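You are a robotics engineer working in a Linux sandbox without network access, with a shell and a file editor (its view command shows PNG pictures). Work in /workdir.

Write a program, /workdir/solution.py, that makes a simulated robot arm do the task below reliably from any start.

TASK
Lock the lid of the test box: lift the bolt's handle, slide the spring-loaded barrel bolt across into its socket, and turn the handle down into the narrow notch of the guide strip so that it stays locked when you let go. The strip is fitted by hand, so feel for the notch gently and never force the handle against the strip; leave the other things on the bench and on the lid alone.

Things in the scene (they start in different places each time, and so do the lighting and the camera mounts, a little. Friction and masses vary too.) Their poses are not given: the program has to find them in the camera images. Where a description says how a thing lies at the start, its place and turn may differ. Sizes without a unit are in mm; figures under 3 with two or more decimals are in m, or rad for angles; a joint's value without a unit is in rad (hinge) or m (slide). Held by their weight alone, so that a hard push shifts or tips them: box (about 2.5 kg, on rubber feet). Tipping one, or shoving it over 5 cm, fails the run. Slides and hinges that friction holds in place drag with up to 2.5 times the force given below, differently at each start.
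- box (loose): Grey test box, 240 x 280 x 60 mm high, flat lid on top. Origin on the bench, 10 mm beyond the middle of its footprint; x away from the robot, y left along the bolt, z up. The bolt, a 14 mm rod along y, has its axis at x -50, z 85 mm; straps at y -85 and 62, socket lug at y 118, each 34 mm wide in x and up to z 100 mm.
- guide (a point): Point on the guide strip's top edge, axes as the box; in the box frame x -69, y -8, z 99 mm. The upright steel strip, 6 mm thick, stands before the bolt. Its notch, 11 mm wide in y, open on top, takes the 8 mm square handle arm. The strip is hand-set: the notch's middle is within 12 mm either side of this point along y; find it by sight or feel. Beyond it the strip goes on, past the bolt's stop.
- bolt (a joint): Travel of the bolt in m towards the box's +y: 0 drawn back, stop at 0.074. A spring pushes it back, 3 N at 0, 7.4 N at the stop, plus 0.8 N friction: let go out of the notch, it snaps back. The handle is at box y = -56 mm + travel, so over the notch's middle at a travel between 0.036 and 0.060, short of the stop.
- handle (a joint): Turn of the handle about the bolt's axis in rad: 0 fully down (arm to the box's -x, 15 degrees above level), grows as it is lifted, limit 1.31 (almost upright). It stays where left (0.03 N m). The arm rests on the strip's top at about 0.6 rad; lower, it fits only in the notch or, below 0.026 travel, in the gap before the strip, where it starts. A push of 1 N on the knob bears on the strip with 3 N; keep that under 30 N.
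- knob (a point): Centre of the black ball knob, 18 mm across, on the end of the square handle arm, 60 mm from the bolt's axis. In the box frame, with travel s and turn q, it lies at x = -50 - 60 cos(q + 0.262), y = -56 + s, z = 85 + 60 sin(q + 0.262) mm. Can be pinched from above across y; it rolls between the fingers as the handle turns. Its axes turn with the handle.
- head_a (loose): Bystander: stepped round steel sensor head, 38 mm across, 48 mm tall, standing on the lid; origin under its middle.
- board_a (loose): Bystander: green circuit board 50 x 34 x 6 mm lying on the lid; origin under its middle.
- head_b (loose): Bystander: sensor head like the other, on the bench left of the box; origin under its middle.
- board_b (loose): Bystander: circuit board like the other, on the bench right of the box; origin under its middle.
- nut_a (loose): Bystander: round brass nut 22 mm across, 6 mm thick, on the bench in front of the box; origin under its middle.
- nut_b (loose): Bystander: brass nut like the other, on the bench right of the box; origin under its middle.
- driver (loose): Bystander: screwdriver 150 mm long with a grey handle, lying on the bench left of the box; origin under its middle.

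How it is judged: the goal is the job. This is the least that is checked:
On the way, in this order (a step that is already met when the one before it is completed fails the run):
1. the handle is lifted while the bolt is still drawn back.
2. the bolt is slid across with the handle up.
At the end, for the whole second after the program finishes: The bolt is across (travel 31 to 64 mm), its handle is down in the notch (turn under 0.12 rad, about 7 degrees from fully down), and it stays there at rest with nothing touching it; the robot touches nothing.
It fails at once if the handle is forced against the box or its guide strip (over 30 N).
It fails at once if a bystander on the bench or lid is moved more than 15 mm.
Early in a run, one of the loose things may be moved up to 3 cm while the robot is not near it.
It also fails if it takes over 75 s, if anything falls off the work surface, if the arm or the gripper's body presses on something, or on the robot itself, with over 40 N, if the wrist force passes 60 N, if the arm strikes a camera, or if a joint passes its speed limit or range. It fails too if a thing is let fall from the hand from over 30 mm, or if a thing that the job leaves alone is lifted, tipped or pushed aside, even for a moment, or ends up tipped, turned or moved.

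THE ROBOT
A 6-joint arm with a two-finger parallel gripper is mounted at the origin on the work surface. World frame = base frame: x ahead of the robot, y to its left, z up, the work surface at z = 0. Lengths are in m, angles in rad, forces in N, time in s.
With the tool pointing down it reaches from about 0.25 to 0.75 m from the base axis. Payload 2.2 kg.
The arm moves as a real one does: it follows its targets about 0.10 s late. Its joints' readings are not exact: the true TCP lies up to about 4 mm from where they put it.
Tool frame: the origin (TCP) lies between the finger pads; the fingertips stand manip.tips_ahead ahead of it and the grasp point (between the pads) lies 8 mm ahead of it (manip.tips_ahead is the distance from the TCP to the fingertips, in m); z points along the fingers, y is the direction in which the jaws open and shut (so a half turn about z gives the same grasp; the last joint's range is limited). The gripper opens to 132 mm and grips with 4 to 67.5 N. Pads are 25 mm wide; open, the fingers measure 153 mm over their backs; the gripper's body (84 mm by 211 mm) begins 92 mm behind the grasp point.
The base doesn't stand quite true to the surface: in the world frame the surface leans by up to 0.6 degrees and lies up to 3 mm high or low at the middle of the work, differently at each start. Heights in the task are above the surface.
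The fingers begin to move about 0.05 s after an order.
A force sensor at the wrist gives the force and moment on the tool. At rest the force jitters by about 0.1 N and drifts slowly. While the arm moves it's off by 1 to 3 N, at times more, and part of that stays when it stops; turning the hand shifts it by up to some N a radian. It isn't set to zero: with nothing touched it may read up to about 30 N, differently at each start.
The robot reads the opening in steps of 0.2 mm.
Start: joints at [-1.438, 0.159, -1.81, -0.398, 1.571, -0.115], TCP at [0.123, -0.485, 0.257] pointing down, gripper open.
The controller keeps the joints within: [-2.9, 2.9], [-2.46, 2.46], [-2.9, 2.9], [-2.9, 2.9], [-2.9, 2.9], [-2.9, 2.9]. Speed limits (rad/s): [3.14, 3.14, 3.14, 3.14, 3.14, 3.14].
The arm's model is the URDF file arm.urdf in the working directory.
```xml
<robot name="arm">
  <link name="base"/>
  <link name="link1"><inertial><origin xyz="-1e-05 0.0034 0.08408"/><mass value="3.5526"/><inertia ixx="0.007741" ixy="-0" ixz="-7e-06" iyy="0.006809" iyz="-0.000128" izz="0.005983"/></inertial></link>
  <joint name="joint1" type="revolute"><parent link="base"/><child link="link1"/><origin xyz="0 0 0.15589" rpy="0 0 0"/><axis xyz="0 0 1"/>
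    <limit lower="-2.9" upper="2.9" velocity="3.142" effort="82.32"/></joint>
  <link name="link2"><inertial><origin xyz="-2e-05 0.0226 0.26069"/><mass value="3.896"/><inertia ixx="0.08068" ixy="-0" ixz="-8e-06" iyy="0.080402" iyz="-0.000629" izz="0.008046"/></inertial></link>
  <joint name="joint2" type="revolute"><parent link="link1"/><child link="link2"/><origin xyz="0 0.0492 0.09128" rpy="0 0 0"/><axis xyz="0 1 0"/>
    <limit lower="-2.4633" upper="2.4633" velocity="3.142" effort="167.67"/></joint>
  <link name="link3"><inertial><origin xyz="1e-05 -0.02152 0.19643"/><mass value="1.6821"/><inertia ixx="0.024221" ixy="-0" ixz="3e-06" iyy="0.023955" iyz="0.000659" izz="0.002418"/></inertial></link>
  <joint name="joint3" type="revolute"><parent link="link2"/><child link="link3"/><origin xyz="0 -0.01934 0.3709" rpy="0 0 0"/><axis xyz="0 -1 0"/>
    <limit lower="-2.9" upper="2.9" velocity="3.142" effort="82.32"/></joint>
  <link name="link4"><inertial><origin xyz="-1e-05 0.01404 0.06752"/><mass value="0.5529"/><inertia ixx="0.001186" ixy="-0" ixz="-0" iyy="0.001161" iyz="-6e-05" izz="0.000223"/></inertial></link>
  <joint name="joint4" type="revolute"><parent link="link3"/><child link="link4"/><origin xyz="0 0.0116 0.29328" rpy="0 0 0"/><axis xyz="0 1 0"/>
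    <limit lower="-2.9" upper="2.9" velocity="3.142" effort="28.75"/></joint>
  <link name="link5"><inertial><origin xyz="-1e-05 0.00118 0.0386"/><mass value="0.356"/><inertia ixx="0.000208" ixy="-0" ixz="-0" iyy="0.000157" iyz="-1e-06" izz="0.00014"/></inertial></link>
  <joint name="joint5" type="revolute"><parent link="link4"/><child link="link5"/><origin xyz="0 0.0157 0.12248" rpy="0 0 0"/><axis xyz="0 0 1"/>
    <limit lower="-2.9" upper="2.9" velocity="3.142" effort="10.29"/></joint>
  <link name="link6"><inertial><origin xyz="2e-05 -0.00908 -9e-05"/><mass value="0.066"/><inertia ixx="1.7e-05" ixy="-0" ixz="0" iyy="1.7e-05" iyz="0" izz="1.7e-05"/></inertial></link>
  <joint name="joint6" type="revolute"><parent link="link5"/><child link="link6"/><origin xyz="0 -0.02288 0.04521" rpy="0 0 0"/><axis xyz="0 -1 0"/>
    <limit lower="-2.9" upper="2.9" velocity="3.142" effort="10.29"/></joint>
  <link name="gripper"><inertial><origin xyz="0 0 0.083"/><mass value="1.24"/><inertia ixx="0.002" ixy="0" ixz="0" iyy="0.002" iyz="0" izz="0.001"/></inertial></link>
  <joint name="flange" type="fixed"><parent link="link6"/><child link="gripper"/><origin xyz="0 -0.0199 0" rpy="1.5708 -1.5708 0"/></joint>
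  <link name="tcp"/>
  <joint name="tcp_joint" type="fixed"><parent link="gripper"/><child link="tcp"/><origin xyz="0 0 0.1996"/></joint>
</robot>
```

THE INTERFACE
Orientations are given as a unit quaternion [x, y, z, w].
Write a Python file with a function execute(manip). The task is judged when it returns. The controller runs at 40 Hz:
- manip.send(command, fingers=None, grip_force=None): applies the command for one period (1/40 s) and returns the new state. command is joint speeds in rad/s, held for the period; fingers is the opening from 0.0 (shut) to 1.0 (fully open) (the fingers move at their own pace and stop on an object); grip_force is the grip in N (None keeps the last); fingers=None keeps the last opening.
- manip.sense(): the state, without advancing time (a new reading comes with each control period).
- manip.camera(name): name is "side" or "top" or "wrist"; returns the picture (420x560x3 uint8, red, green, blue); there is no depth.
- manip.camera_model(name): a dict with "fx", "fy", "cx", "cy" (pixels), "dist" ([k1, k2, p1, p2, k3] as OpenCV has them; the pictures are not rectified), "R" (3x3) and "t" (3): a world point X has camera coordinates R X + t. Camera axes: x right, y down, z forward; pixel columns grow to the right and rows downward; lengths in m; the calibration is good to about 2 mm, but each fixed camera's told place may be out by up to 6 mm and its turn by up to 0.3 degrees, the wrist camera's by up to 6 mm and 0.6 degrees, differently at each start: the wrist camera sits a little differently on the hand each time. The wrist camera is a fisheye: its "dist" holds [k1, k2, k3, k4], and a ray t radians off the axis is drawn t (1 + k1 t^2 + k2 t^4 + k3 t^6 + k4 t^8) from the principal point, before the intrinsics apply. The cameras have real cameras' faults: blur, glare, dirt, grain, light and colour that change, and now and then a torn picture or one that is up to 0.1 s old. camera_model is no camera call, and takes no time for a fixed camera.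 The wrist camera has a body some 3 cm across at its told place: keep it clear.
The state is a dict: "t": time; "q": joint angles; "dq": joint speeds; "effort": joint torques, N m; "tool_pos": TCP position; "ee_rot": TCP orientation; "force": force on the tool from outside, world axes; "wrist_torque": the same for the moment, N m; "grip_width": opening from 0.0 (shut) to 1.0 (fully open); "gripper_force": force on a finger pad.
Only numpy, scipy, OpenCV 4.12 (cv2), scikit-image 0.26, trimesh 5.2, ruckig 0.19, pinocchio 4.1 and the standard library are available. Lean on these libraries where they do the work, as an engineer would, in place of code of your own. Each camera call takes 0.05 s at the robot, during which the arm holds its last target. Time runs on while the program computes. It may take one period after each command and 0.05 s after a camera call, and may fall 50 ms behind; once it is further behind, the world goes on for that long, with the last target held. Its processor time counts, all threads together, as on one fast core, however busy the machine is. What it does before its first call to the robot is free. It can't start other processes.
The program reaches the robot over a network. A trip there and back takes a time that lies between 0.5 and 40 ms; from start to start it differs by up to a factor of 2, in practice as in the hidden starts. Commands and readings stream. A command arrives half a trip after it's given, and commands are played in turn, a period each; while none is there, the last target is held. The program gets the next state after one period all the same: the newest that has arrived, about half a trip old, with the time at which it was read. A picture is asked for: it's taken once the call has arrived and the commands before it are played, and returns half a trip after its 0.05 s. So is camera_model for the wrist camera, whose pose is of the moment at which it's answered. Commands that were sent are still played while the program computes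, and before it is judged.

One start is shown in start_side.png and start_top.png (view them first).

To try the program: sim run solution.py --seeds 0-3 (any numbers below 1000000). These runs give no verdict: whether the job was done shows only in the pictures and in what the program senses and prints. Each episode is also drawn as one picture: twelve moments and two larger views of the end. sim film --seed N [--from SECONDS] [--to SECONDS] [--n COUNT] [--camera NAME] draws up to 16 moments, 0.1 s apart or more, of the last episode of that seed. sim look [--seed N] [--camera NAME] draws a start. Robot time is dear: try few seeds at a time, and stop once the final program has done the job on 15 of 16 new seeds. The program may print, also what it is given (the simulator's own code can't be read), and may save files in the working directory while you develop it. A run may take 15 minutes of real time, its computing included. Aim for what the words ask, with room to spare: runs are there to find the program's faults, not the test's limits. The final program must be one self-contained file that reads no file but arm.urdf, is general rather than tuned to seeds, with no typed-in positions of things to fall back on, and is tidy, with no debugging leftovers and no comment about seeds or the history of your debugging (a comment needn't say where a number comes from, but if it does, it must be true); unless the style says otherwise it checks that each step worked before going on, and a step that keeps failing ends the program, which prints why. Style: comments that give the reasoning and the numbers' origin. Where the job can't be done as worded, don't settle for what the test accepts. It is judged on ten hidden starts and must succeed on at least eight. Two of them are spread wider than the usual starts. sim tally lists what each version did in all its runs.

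View /workdir/start_side.png

View /workdir/start_top.png

```bash
cd /workdir; ls -la; sim --help; sim run --help; sim look --help; sim film --help; nproc; cat arm.urdf | head -5
```

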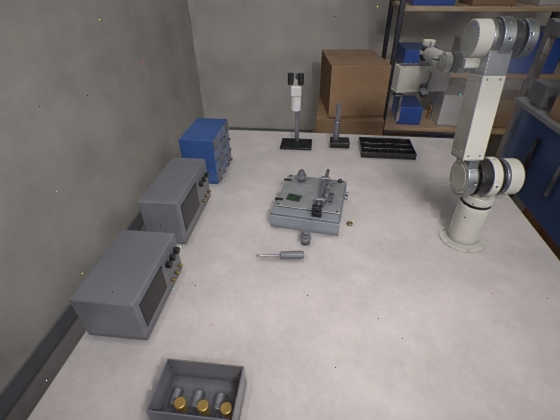

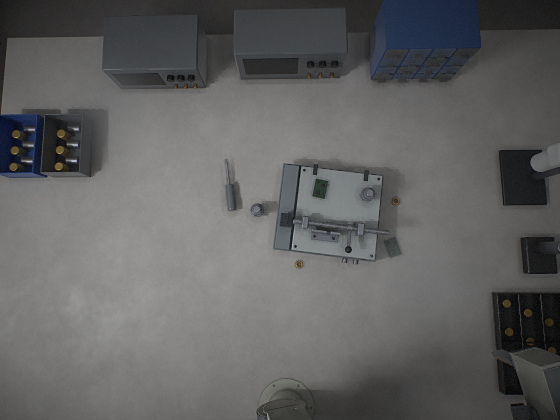

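```text
total 528
drwxr-xr-x  3 agent agent   4096 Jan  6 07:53 .
drwxr-xr-x 23 root  root    4096 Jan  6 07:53 ..
-rw-r--r--  1 agent agent   3021 Jan  1  1970 arm.urdf
drwxr-xr-x  2 agent agent   4096 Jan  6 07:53 pics
-rw-r--r--  1 agent agent 224505 Jan  1  1970 start_side.png
-rw-r--r--  1 agent agent 297063 Jan  1  1970 start_top.png
usage: sim [-h] {run,look,film,tally} ...

positional arguments:
  {run,look,film,tally}

options:
  -h, --help            show this help message and exit
usage: sim run [-h] [--seeds SEEDS] [--film] program

positional arguments:
  program

options:
  -h, --help     show this help message and exit
  --seeds SEEDS
  --film
usage: sim look [-h] [--seed SEED] [--camera CAMERA]

options:
  -h, --help       show this help message and exit
  --seed SEED
  --camera CAMERA
usage: sim film [-h] [--seed SEED] [--from START] [--to STOP] [--n N]
                [--camera CAMERA]

options:
  -h, --help       show this help message and exit
  --seed SEED
  --from START
  --to STOP
  --n N
  --camera CAMERA
4
<robot name="arm">
  <link name="base"/>
  <link name="link1"><inertial><origin xyz="-1e-05 0.0034 0.08408"/><mass value="3.5526"/><inertia ixx="0.007741" ixy="-0" ixz="-7e-06" iyy="0.006809" iyz="-0.000128" izz="0.005983"/></inertial></link>
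  <joint name="joint1" type="revolute"><parent link="base"/><child link="link1"/><origin xyz="0 0 0.15589" rpy="0 0 0"/><axis xyz="0 0 1"/>
    <limit lower="-2.9" upper="2.9" velocity="3.142" effort="82.32"/></joint>
```

```bash
cd /workdir; for s in 0 1 2 3 4 5; do sim look --seed $s --camera top; done; sim look --seed 0 --camera wrist; ls pics; python3 -c "
import cv2
a=cv2.imread('start_top.png')[140:290,240:430];b=cv2.imread('start_side.png')[150:260,240:380]
cv2.imwrite('/tmp/a.png',cv2.resize(a,None,fx=6,fy=6,interpolation=cv2.INTER_CUBIC));cv2.imwrite('/tmp/b.png',cv2.resize(b,None,fx=7,fy=7,interpolation=cv2.INTER_CUBIC))"
```

View /tmp/a.png

View /tmp/b.png

```text
picture: /workdir/pics/look_1.png
picture: /workdir/pics/look_2.png
picture: /workdir/pics/look_3.png
picture: /workdir/pics/look_4.png
picture: /workdir/pics/look_5.png
picture: /workdir/pics/look_6.png
picture: /workdir/pics/look_7.png
look_1.png
look_2.png
look_3.png
look_4.png
look_5.png
look_6.png
look_7.png
```

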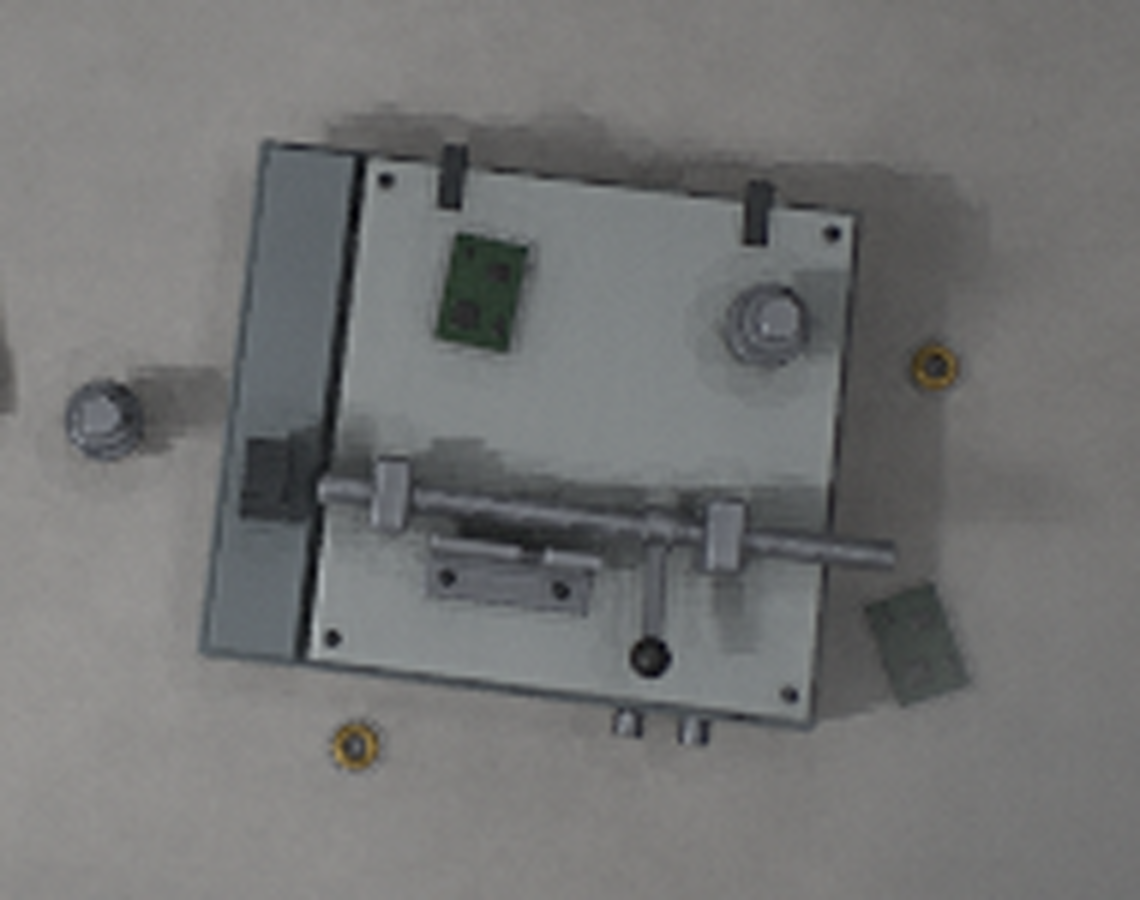

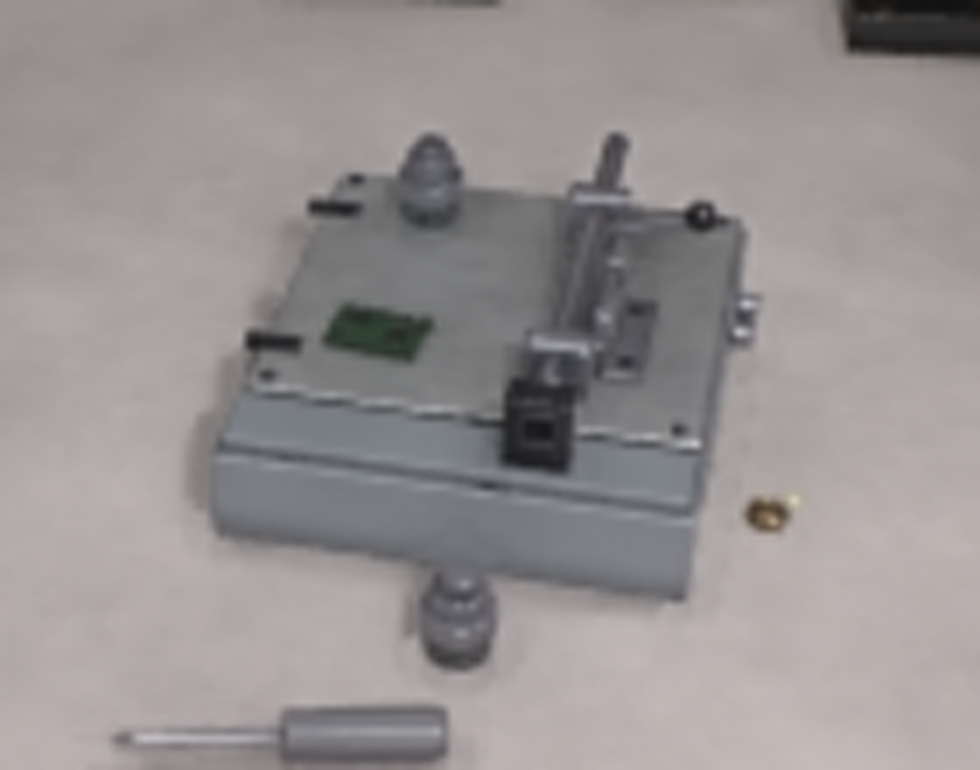

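```bash
cd /workdir; python3 -c "
import cv2,numpy as np
I=[cv2.imread(f'pics/look_{i}.png') for i in range(1,8)];print([i.shape for i in I])
cv2.imwrite('/tmp/a.png',np.vstack([np.hstack(I[:3]),np.hstack(I[3:6])]))"
```

View /tmp/a.png

View /workdir/pics/look_7.png

```text
[(420, 560, 3), (420, 560, 3), (420, 560, 3), (420, 560, 3), (420, 560, 3), (420, 560, 3), (420, 560, 3)]
```

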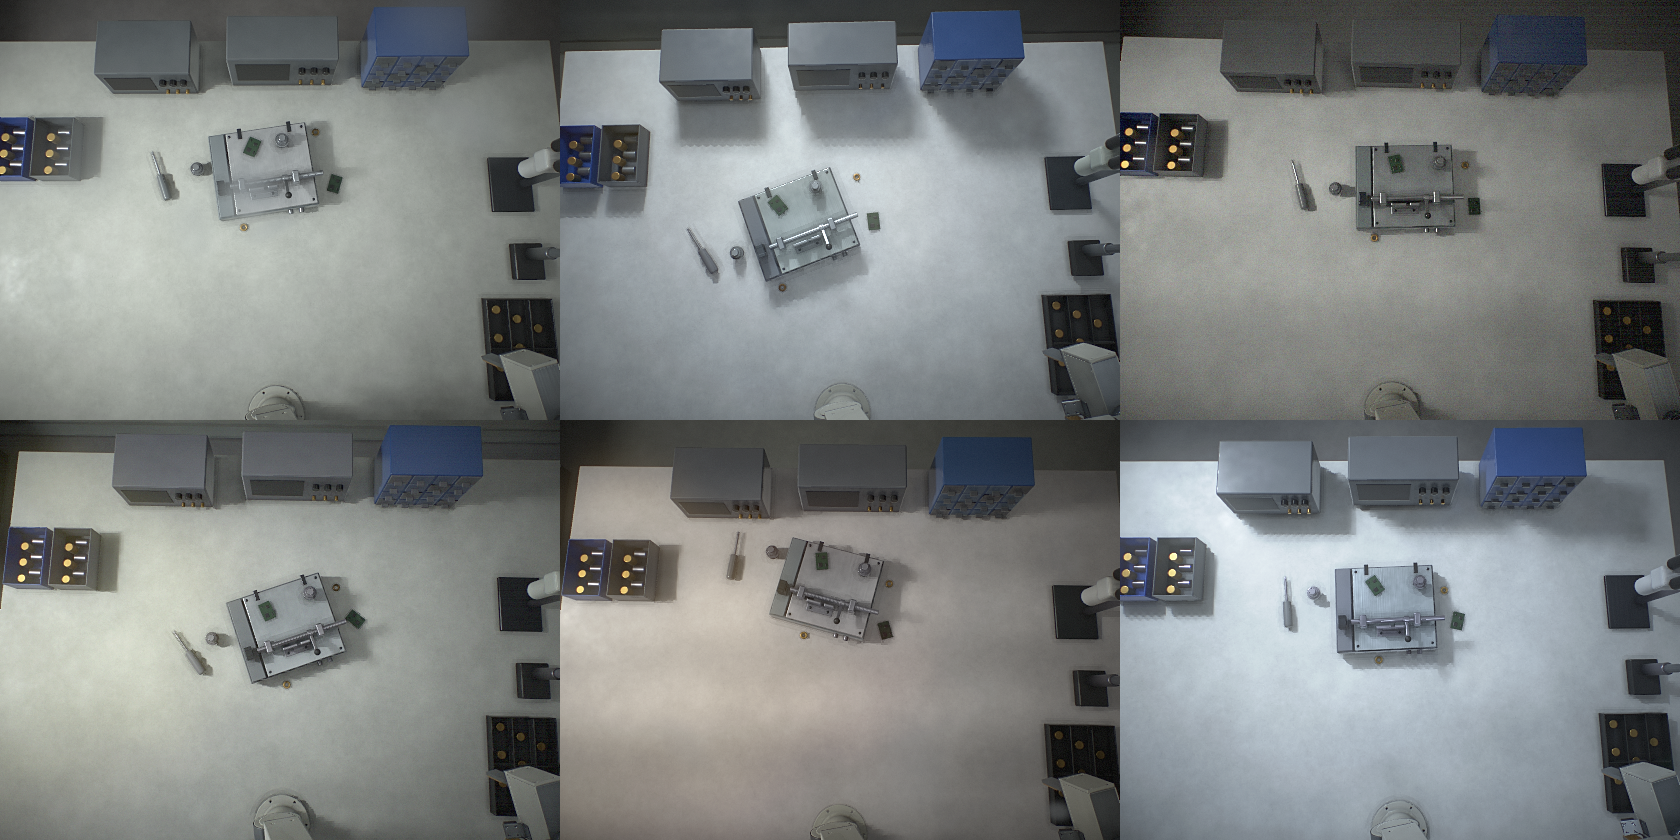

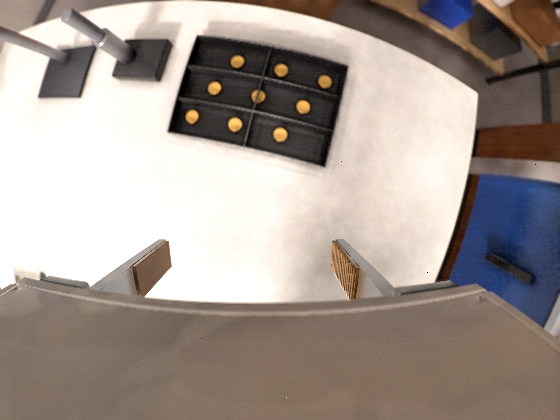

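```bash
mkdir -p /workdir/dev /workdir/data; cd /workdir; cat > dev/probe.py <<'E'
import numpy as np, pinocchio as pin, pickle, time
from scipy.spatial.transform import Rotation as Rot
M=pin.buildModelFromUrdf('arm.urdf');D=M.createData();F=M.getFrameId('tcp')
def fk(q):
    pin.framesForwardKinematics(M,D,q);return D.oMf[F].copy()
def ik(p,R,q):
    q=q.copy()
    for i in range(200):
        T=fk(q);e=np.r_[p-T.translation,pin.log3(R@T.rotation.T)]
        if np.linalg.norm(e)<1e-7:break
        J=pin.computeFrameJacobian(M,D,q,F,pin.LOCAL_WORLD_ALIGNED)
        d=np.linalg.solve(J.T@J+1e-6*np.eye(6),J.T@e);q+=d*min(1,.2/abs(d).max())
    return q
def execute(m):
    np.set_printoptions(precision=4,suppress=True)
    s=m.sense();print(s,m.tips_ahead,[a for a in dir(m) if a[0]!='_'])
    out=[];log=[]
    def snap(n):
        out.append((n,m.camera(n),m.camera_model(n),m.sense()))
    for n in('top','side','wrist'):snap(n);print(n,out[-1][2])
    T=fk(np.array(s['q']));print(T)
    c=out[-1][2];R=np.array(c['R']);print('cam in tool',T.rotation.T@(-R.T@np.array(c['t'])-T.translation),T.rotation.T@R.T)
    qc=np.array(s['q'])
    def go(q,f=None):
        nonlocal qc
        n=int(40*max(.8,abs(q-qc).max()/.8));u=np.linspace(0,1,n+1);w=10*u**3-15*u**4+6*u**5
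        for d in np.diff(w):
            v=(q-qc)*d*40;log.append((v,m.send(v,fingers=f)))
        for i in range(16):log.append((np.zeros(6),m.send(np.zeros(6))))
        qc=q;print(q,np.array(log[-1][1]['q'])-q,log[-1][1]['force'])
    def Rd(a):return Rot.from_euler('z',a).as_matrix()@np.diag([1.,-1,-1])
    q0=qc.copy();q0[0]=0
    print('start yaw',np.arctan2(T.rotation[1,0],T.rotation[0,0]))
    a0=0 if abs(ik(np.array([.5,0,.3]),Rd(0),q0)[5])<1.6 else np.pi
    for p,a,f in(([.47,0,.26],0,1),([.47,0,.20],0,.3),([.42,0,.20],0,0),([.52,-.05,.2],0,.3),([.5,0,.22],1.57,.3)):
        q0=ik(np.array(p),Rd(a0+a),q0);go(q0,f);snap('wrist')
    snap('top');snap('side')
    pickle.dump((out,log),open('data/probe.pkl','wb'))
E
sim run dev/probe.py --seeds 0
```

```text
seed 0: ran (9.82 s)
  peaks (forces smoothed over 0.04 s; joint_speed as a share of its limit): {'wrist_N': 1.89, 'joint_speed': 0.48}
  printed:
    {'t': 0.0, 'q': array([-1.4376,  0.1595, -1.8106, -0.3971,  1.5708, -0.1146]), 'dq': array([ 0.0004, -0.0006, -0.0014, -0.0001, -0.0009, -0.0003]), 'effort': array([ -0.0227, -15.481 ,  11.7854,  -2.9894,  -0.0046,   0.0032]), 'tool_pos': array([ 0.1226, -0.4843,  0.2566]), 'ee_rot': array([ 0.7891, -0.6143, -0.0008, -0.0008]), 'force': array([  8.91  ,  17.2628, -28.9239]), 'wrist_torque': array([ 0.5914, -0.0282,  0.1665]), 'gripper_force': 0.0, 'grip_width': 1.0006044122091267} 0.019 ['PlanningError', 'camera', 'camera_model', 'send', 'sense', 'tips_ahead']
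    top {'fx': 428.39124999999996, 'fy': 428.39124999999996, 'cx': 276.79625000000004, 'cy': 189.97875, 'dist': array([0., 0., 0., 0., 0.]), 'R': array([[-0.0073, -1.    , -0.0038],
           [-0.9857,  0.0078, -0.1685],
           [ 0.1685,  0.0025, -0.9857]]), 't': array([0.0006, 0.6024, 1.1417])}
    side {'fx': 341.50375, 'fy': 341.02250000000004, 'cx': 284.65375, 'cy': 210.17375, 'dist': array([-0.0514,  0.0587, -0.0005,  0.0008, -0.0193]), 'R': array([[-0.9923, -0.1226,  0.0164],
           [-0.0838,  0.5684, -0.8185],
           [ 0.091 , -0.8135, -0.5743]]), 't': array([0.5894, 0.1282, 1.143 ])}
    wrist {'fx': 262.6785, 'fy': 262.8605, 'cx': 271.7545, 'cy': 220.6615, 'dist': array([-0.0229,  0.0004, -0.0008, -0.0002]), 'R': array([[-0.9695, -0.2451, -0.0002],
           [-0.2398,  0.9482,  0.2082],
           [-0.0508,  0.2019, -0.9781]]), 't': array([-0.0191,  0.4614,  0.5437])}
      R =
        0.245271    -0.969455 -0.000278178
       -0.969452    -0.245271   0.00214333
     -0.00214609 -0.000256017    -0.999998
      p =  0.122561 -0.484278  0.256605
    
    cam in tool [ 0.0646  0.0193 -0.1792] [[-0.0001 -0.9785 -0.2061]
     [ 1.     -0.0001  0.    ]
     [-0.     -0.2061  0.9785]]
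    start yaw -1.3229968072348512
    [-0.1219  0.0778 -1.8943 -0.4013  1.5708 -0.1219] [-0.001  -0.0004  0.0014  0.0001  0.      0.0002] [  7.2322  16.7291 -29.3702]
    [-0.1219  0.1635 -2.0287 -0.6214  1.5708 -0.1219] [ 0.0004 -0.0015  0.0011 -0.0005  0.      0.0001] [  7.2695  16.5823 -28.9804]
    [-0.1365  0.0361 -2.176  -0.6413  1.5708 -0.1365] [ 0.     -0.0006  0.0011 -0.0005  0.     -0.    ] [  7.2539  16.4577 -29.0289]
    [-0.2055  0.2897 -1.8592 -0.578   1.5708 -0.2055] [-0.0004 -0.0021 -0.0001 -0.0012  0.     -0.    ] [  7.3735  16.7297 -28.8998]
    [-0.1146  0.2057 -1.8935 -0.5285  1.5708 -1.6846] [-0.0003 -0.0002  0.0018 -0.0004  0.     -0.0001] [  7.9811  14.3475 -28.7128]
seed 0 drawn, picture: /workdir/pics/film_1_0.png
1 run
```

```bash
cd /workdir; python3 -c "
import cv2,numpy as np,pickle
out,log=pickle.load(open('data/probe.pkl','rb'))
I=[o[1][...,::-1] for o in out[3:9]]
cv2.imwrite('/tmp/a.png',np.vstack([np.hstack(I[:3]),np.hstack(I[3:6])]))
cv2.imwrite('/tmp/b.png',cv2.resize(I[1],None,fx=2.5,fy=2.5,interpolation=cv2.INTER_CUBIC))
np.set_printoptions(precision=4,suppress=True,linewidth=200)
for v,s in log[:100:3]: print(round(s['t'],3),v[0].round(3),s['dq'][0].round(3),s['q'][0].round(4),s['force'],s['grip_width'])
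"
```

View /tmp/a.png

View /tmp/b.png

```text
0.208 0.002 0.001 -1.4376 [  8.8861  17.2924 -28.8858] 1.0006044122091267
0.283 0.063 0.0 -1.4376 [  8.93    17.1669 -28.8928] 1.0006044122091267
0.358 0.197 0.024 -1.4374 [  7.6695  17.2888 -28.6965] 1.0006044122091267
0.433 0.378 0.165 -1.4307 [  7.2071  16.394  -28.5455] 1.0006044122091267
0.508 0.586 0.351 -1.4115 [  6.5134  17.3709 -29.0785] 1.0006044122091267
0.583 0.801 0.545 -1.3781 [  4.5747  16.47   -30.158 ] 1.0006044122091267
0.658 1.007 0.756 -1.3294 [  6.3981  16.9392 -28.6524] 1.0006044122091267
0.733 1.19 0.965 -1.2648 [  5.2624  14.5987 -29.0639] 1.0006044122091267
0.808 1.34 1.151 -1.1854 [  5.0174  15.318  -29.6222] 1.0006044122091267
0.883 1.447 1.309 -1.0929 [  6.342   14.2843 -30.3129] 1.0006044122091267
0.958 1.506 1.424 -0.9902 [  6.3264  13.8439 -29.8227] 1.0006044122091267
1.033 1.515 1.493 -0.8804 [  9.3918  17.5127 -27.1975] 1.0006044122091267
1.108 1.472 1.514 -0.7672 [  9.4125  17.4067 -29.1361] 1.0006044122091267
1.183 1.38 1.482 -0.6545 [  9.962   15.9018 -28.7531] 1.0006044122091267
1.258 1.244 1.4 -0.5462 [  7.8597  17.586  -29.3016] 1.0006044122091267
1.333 1.071 1.273 -0.4457 [  6.3801  18.3046 -29.8366] 1.0006044122091267
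1.408 0.871 1.108 -0.3562 [  7.7722  19.9359 -30.2493] 1.0006044122091267
1.483 0.658 0.913 -0.2802 [  8.926   19.0885 -28.031 ] 1.0006044122091267
1.558 0.446 0.703 -0.2195 [  6.5669  19.3387 -28.4808] 1.0006044122091267
1.633 0.253 0.49 -0.1747 [  7.8555  18.3219 -27.6704] 1.0006044122091267
1.708 0.101 0.296 -0.1454 [  7.9364  18.3425 -29.2885] 1.0006044122091267
1.783 0.013 0.134 -0.1295 [  6.2933  18.081  -29.3845] 1.0006044122091267
1.858 0.0 0.032 -0.1238 [  7.6921  16.5596 -29.1709] 1.0006044122091267
1.933 0.0 -0.001 -0.123 [  7.6398  16.6129 -29.1312] 1.0006044122091267
2.008 0.0 -0.001 -0.123 [  7.5754  16.5697 -29.2058] 1.0006044122091267
2.083 0.0 0.0 -0.123 [  7.4156  16.5281 -29.2685] 1.0006044122091267
2.158 0.0 0.0 -0.123 [  7.3697  16.7467 -29.4644] 1.0006044122091267
2.3 -0.0 -0.0 -0.123 [  7.328   16.7982 -29.3735] 1.0006044122091267
2.375 -0.0 -0.0 -0.123 [  7.3016  16.6221 -29.4133] 0.965518283469326
2.45 -0.0 0.001 -0.123 [  7.3463  16.9347 -29.295 ] 0.8355696585071019
2.525 -0.0 0.012 -0.1225 [  6.6725  16.2949 -28.6774] 0.680930794802055
2.6 -0.0 0.005 -0.1219 [  7.1145  16.0328 -28.0916] 0.5223934723481414
2.675 -0.0 0.002 -0.1216 [  7.6405  16.966  -28.9083] 0.36905409489271684
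2.75 -0.0 0.001 -0.1215 [  8.03    17.5203 -29.9246] 0.31447567240858265
```

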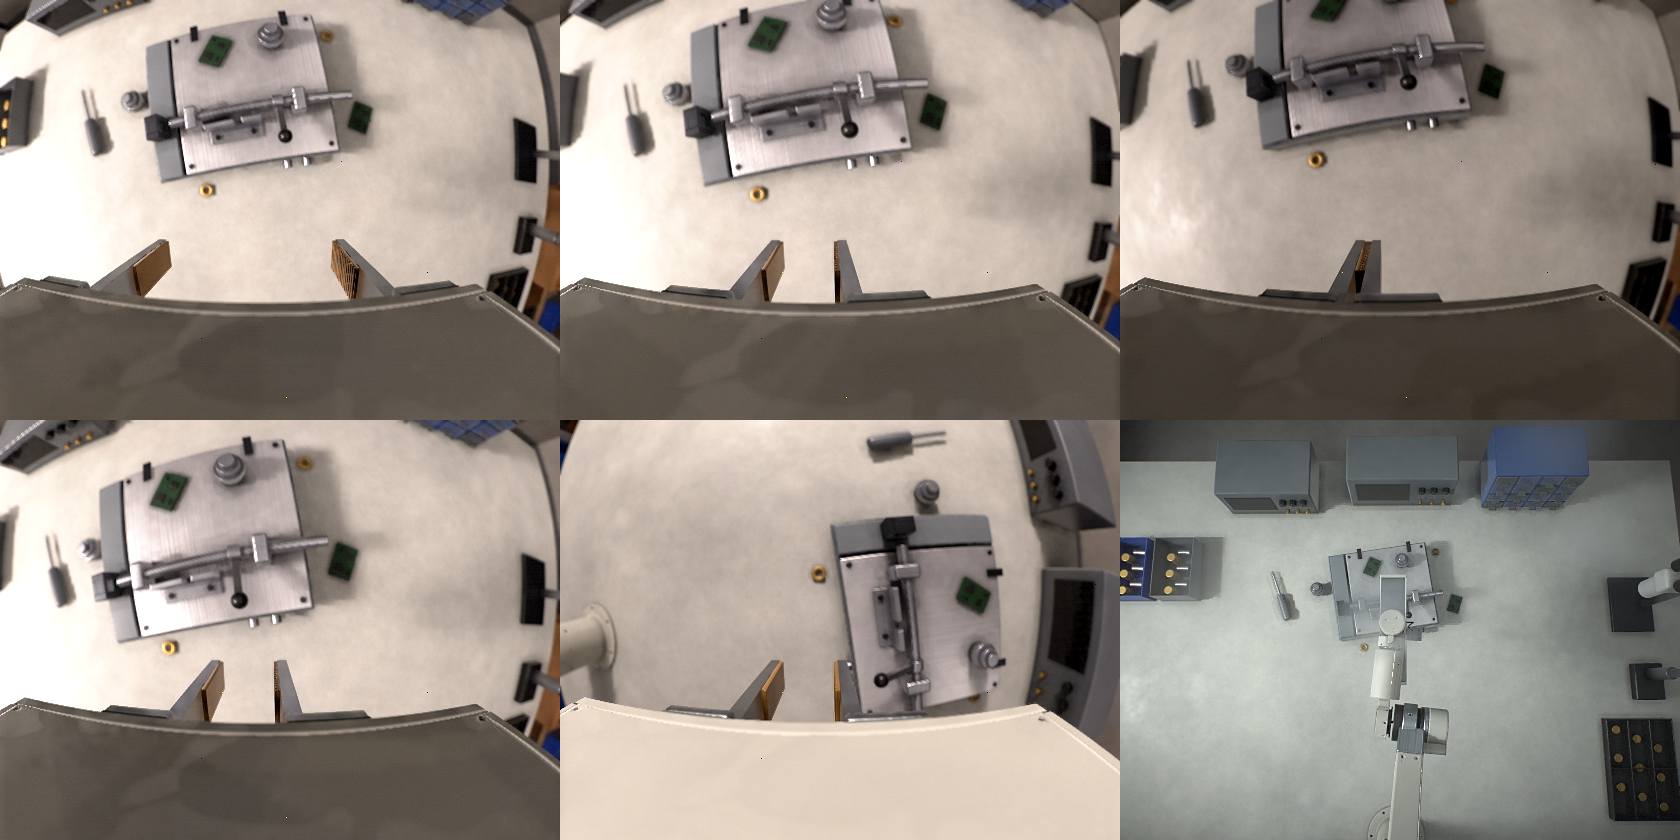

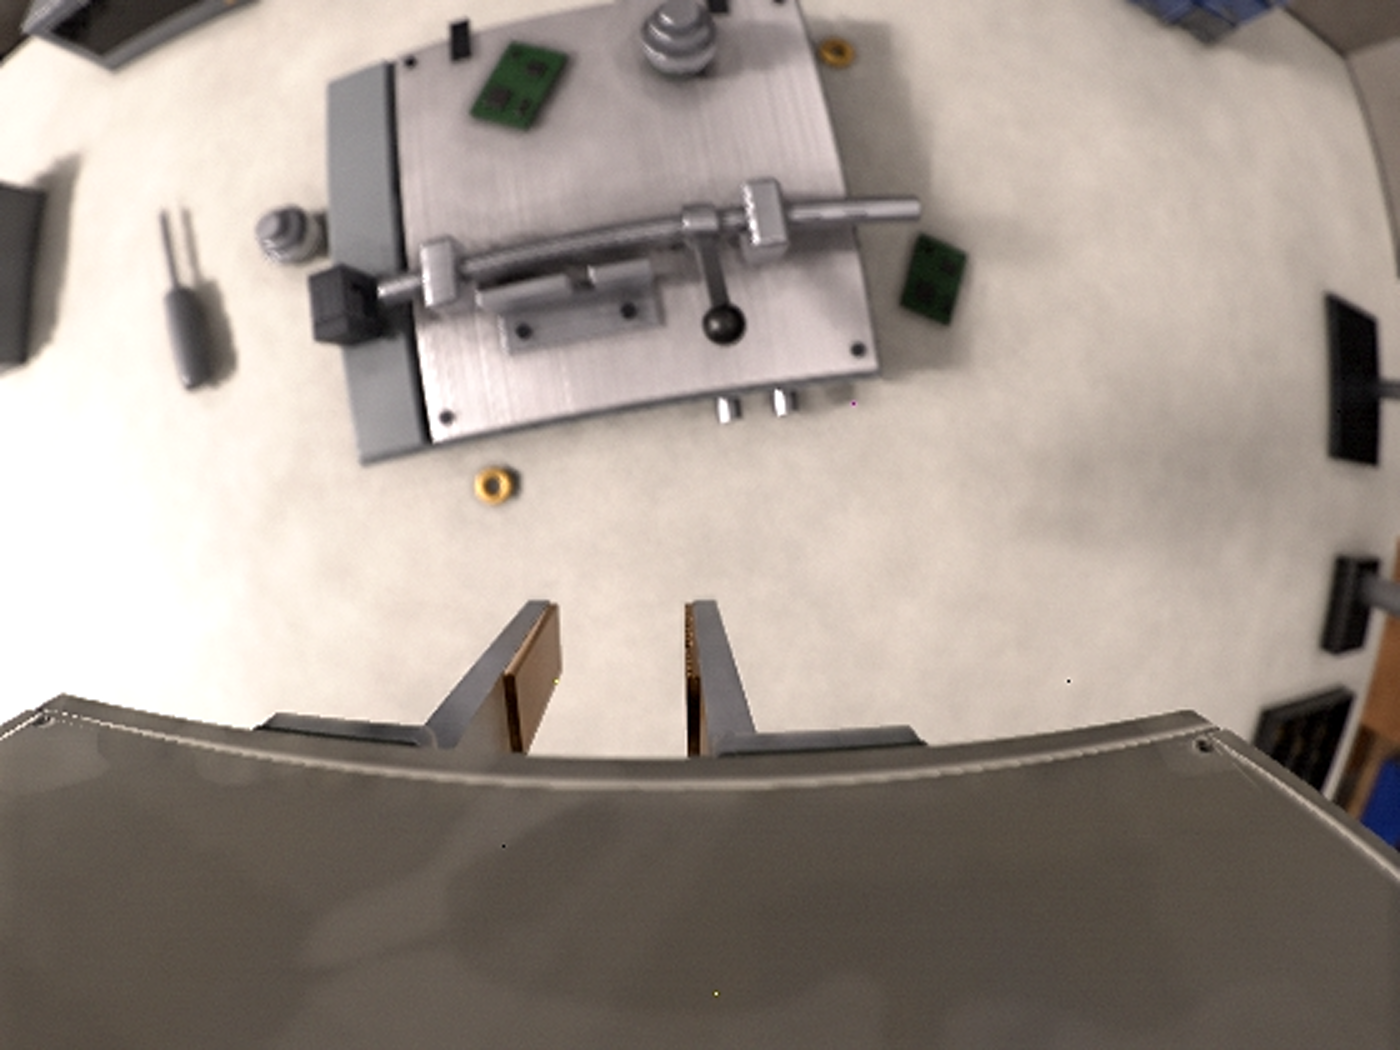

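```bash
cd /workdir; cat > dev/geo.py <<'E'
import cv2,numpy as np,pickle
from scipy.optimize import least_squares
np.set_printoptions(precision=4,suppress=True,linewidth=200)
def proj(c,X,fish):
    P=X@np.array(c['R']).T+c['t'];K=np.array([[c['fx'],0,c['cx']],[0,c['fy'],c['cy']],[0,0,1]])
    f=cv2.fisheye.projectPoints if fish else cv2.projectPoints
    return f(P.reshape(-1,1,3),np.zeros(3),np.zeros(3),K,np.array(c['dist']))[0].reshape(X.shape[:-1]+(2,))
def ortho(im,c,fish,z,x0,x1,y0,y1,r,pose=(0,0,0)):
    x,y=np.meshgrid(np.arange(x1,x0,-r),np.arange(y1,y0,-r),indexing='ij')
    cs,sn=np.cos(pose[2]),np.sin(pose[2])
    uv=proj(c,np.stack([pose[0]+cs*x-sn*y,pose[1]+sn*x+cs*y,x*0+z],-1),fish).astype('f4')
    return cv2.remap(im,uv[...,0],uv[...,1],cv2.INTER_CUBIC)
E
cat > dev/m1.py <<'E'
from geo import *
out,log=pickle.load(open('data/probe.pkl','rb'))
I=[ortho(o[1],o[2],o[0]=='wrist',.06,.45,.8,-.15,.25,.0005)[...,::-1] for o in (out[0],out[3],out[6],out[7])]
cv2.imwrite('/tmp/a.png',np.vstack([np.hstack(I[:2]),np.hstack(I[2:])]))
E
python3 dev/m1.py
```

View /tmp/a.png

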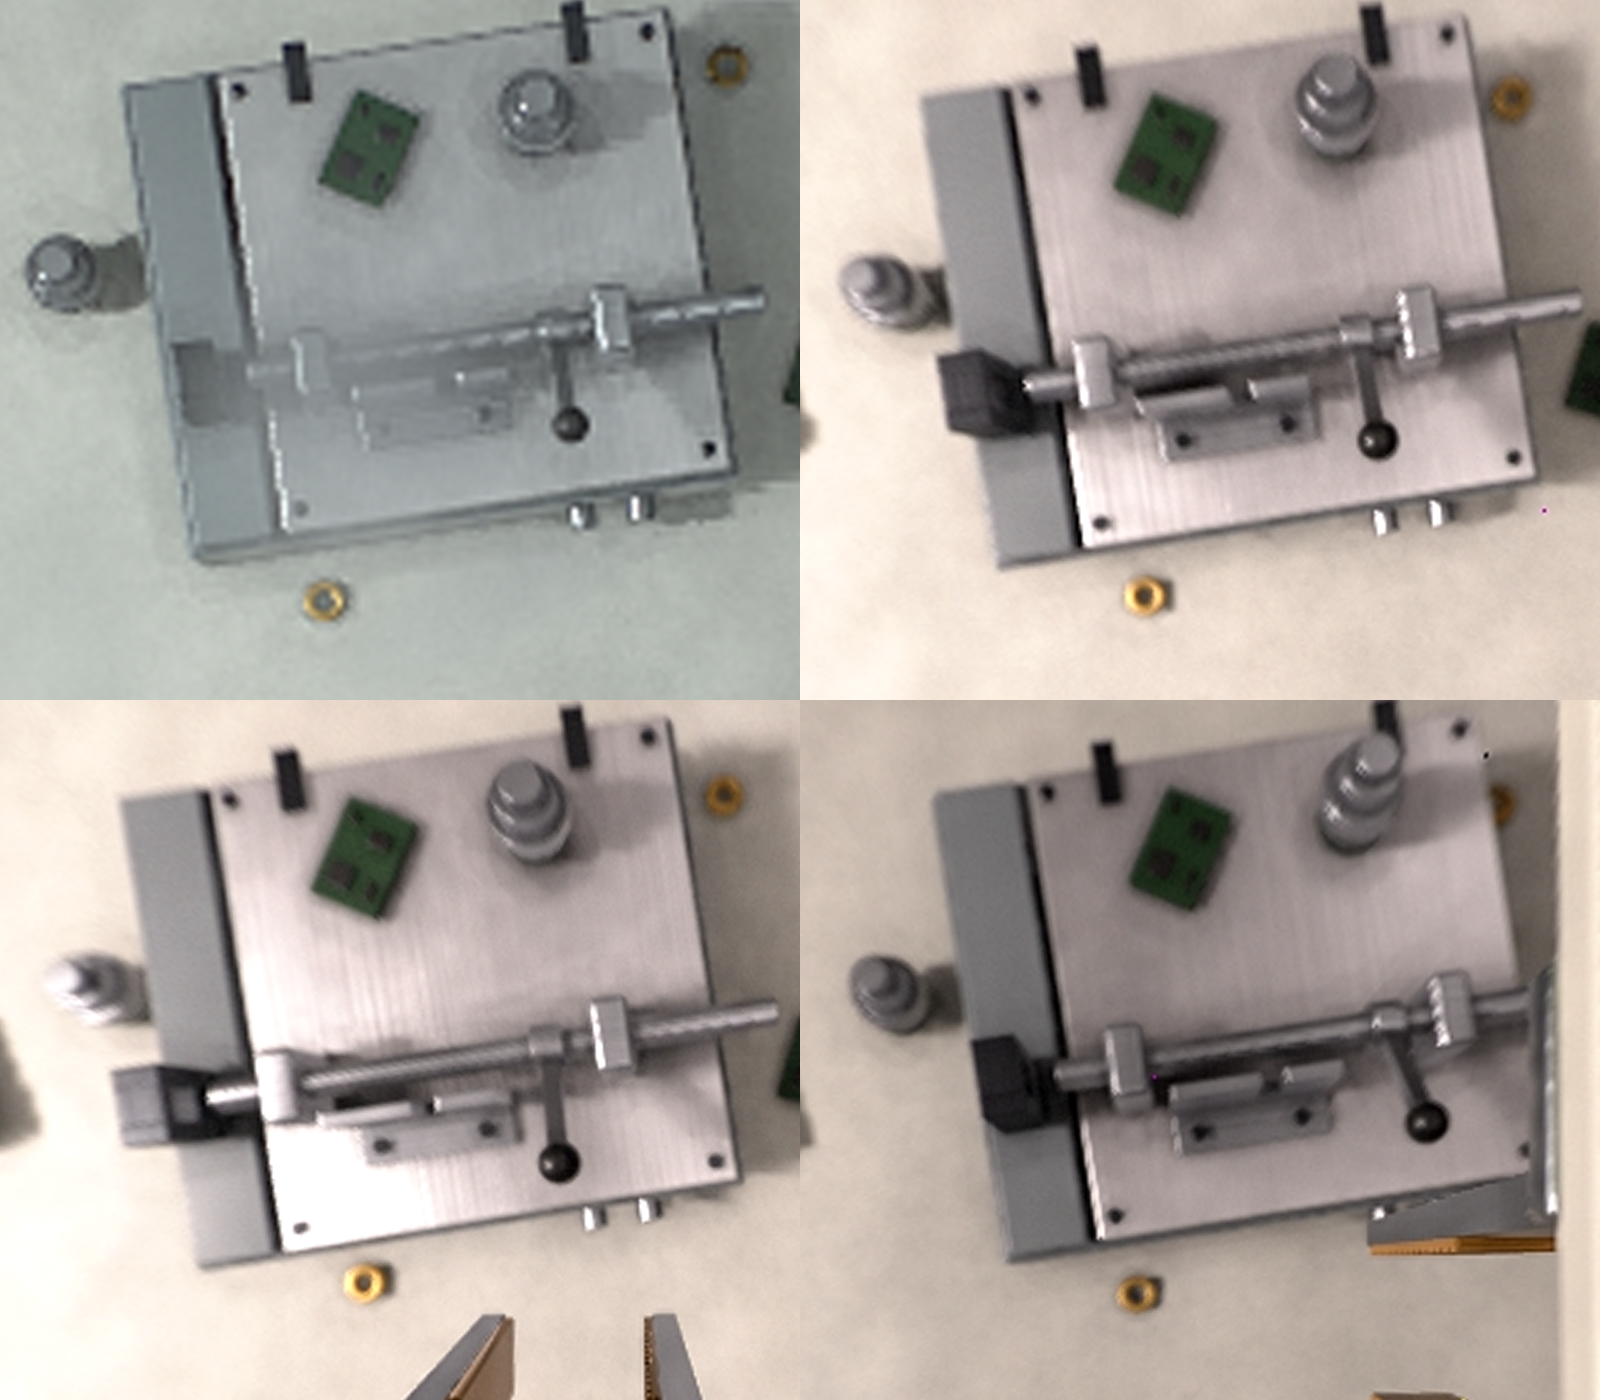

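```bash
cd /workdir; cat > dev/m2.py <<'E'
from geo import *
from scipy.spatial.transform import Rotation as Rot
from scipy import ndimage as ni
out,log=pickle.load(open('data/probe.pkl','rb'))
# pixel guesses in ortho of view 3
g=np.array([[1033,96],[1447,35],[1101,523],[1513,457],[1184,440],[1288,424],[1091,77],[1375,35]])-[800,0]
X=np.c_[.8-g[:,1]*.0005,.25-g[:,0]*.0005,np.full(len(g),.06)]
X=np.vstack([X,[.576,-.032,.1]])
V=out[3:8];obs=[]
for k,o in enumerate(V):
    G=np.log(cv2.cvtColor(o[1],cv2.COLOR_RGB2GRAY).astype('f4')+10)
    for j,x in enumerate(X):
        s=2 if j<6 else 3.5 if j<8 else 5
        L=ni.gaussian_laplace(G,s);u=proj(o[2],x[None],True)[0].round().astype(int)
        if u[1]<10 or (k==4 and j in(3,7,1)):continue
        w=L[u[1]-7:u[1]+8,u[0]-7:u[0]+8];a,b=np.unravel_index(w.argmax(),w.shape);a+=u[1]-7;b+=u[0]-7
        f=lambda l,c,r:.5*(l-r)/(l-2*c+r)
        obs.append((k,j,b+f(*L[a,b-1:b+2]),a+f(*L[a-1:a+2,b])))
def res(p):
    P=p[6:].reshape(-1,3);dR=Rot.from_rotvec(p[:3]).as_matrix();r=[]
    for k,j,u,v in obs:
        c=dict(V[k][2]);c['R']=dR@c['R'];c['t']=dR@c['t']+p[3:6]
        r+=list(proj(c,P[j][None],True)[0]-[u,v])
    return np.r_[r,p[:3]/.006*.3,p[3:6]/.004*.3]
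s=least_squares(res,np.r_[np.zeros(6),X.ravel()],loss='soft_l1',f_scale=.5)
P=s.x[6:].reshape(-1,3);print(s.x[:6],'\n',P);print(np.c_[np.array(obs)[:,:2],s.fun[:-6].reshape(-1,2)].round(2))
ey=P[0]+P[2]-P[1]-P[3];ex=P[0]+P[1]-P[2]-P[3];ex/=np.linalg.norm(ex);ey/=np.linalg.norm(ey);print(ex@ey,ex,ey)
B=np.array([ex,ey,np.cross(ex,ey)]);Q=(P-P[8])@B.T*1000+[-107.96,-56,100.54];print(Q)
E
python3 dev/m2.py
```

```text
[ 0.0003 -0.0205 -0.0182  0.0073  0.0034  0.0008] 
 [[ 0.7505  0.1259  0.0673]
 [ 0.7764 -0.0762  0.0747]
 [ 0.5373  0.106   0.0658]
 [ 0.5727 -0.1068  0.068 ]
 [ 0.5825  0.0538  0.0712]
 [ 0.5897  0.0036  0.0709]
 [ 0.7641  0.0969  0.067 ]
 [ 0.7808 -0.0409  0.0756]
 [ 0.5756 -0.0389  0.1169]]
[[  0.     0.     6.31 -12.24]
 [  0.     1.     0.03   0.24]
 [  0.     2.     0.46  -0.45]
 [  0.     3.    -0.37   0.14]
 [  0.     4.    -0.12   0.18]
 [  0.     5.    -0.37   0.22]
 [  0.     6.     0.02  -0.49]
 [  0.     7.    -0.06  -0.66]
 [  0.     8.    -0.21   0.74]
 [  1.     0.    -0.06   0.03]
 [  1.     2.    -7.19   5.24]
 [  1.     3.     0.27  -0.07]
 [  1.     4.     0.62  -0.23]
 [  1.     5.     0.59  -0.02]
 [  1.     6.     0.69   0.36]
 [  1.     8.    -0.36  -0.61]
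 [  2.     2.    -7.39   5.4 ]
 [  2.     3.     0.03   0.03]
 [  2.     4.     0.65  -0.09]
 [  2.     5.     0.55  -0.09]
 [  2.     8.    -0.37  -0.06]
 [  3.     0.    -0.63  -0.04]
 [  3.     1.    -0.04  -0.19]
 [  3.     2.     0.43  -0.43]
 [  3.     3.    -0.01  -0.07]
 [  3.     4.    -0.51   0.18]
 [  3.     5.    -0.33  -0.01]
 [  3.     6.    -0.05   0.99]
 [  3.     7.     0.07   0.43]
 [  3.     8.     0.43  -0.3 ]
 [  4.     0.    -2.    -0.1 ]
 [  4.     2.     0.77   1.  ]
 [  4.     4.    -0.    -0.57]
 [  4.     5.     0.06  -0.31]
 [  4.     6.     2.36  -0.36]
 [  4.     8.    -0.71  20.3 ]]
-0.026831028562845357 [0.9926 0.1202 0.0197] [-0.1463  0.989  -0.023 ]
[[  84.4541   82.4406   50.377 ]
 [  86.0451 -121.3435   53.1339]
 [-129.5834   94.0685   53.1339]
 [-119.9173 -121.7024   50.377 ]
 [ -90.8917   35.6361   56.5515]
 [ -89.7448  -15.0238   55.0679]
 [  94.4836   51.8225   49.1429]
 [  94.7061  -87.0688   54.6656]
 [-107.96    -56.      100.54  ]]
```

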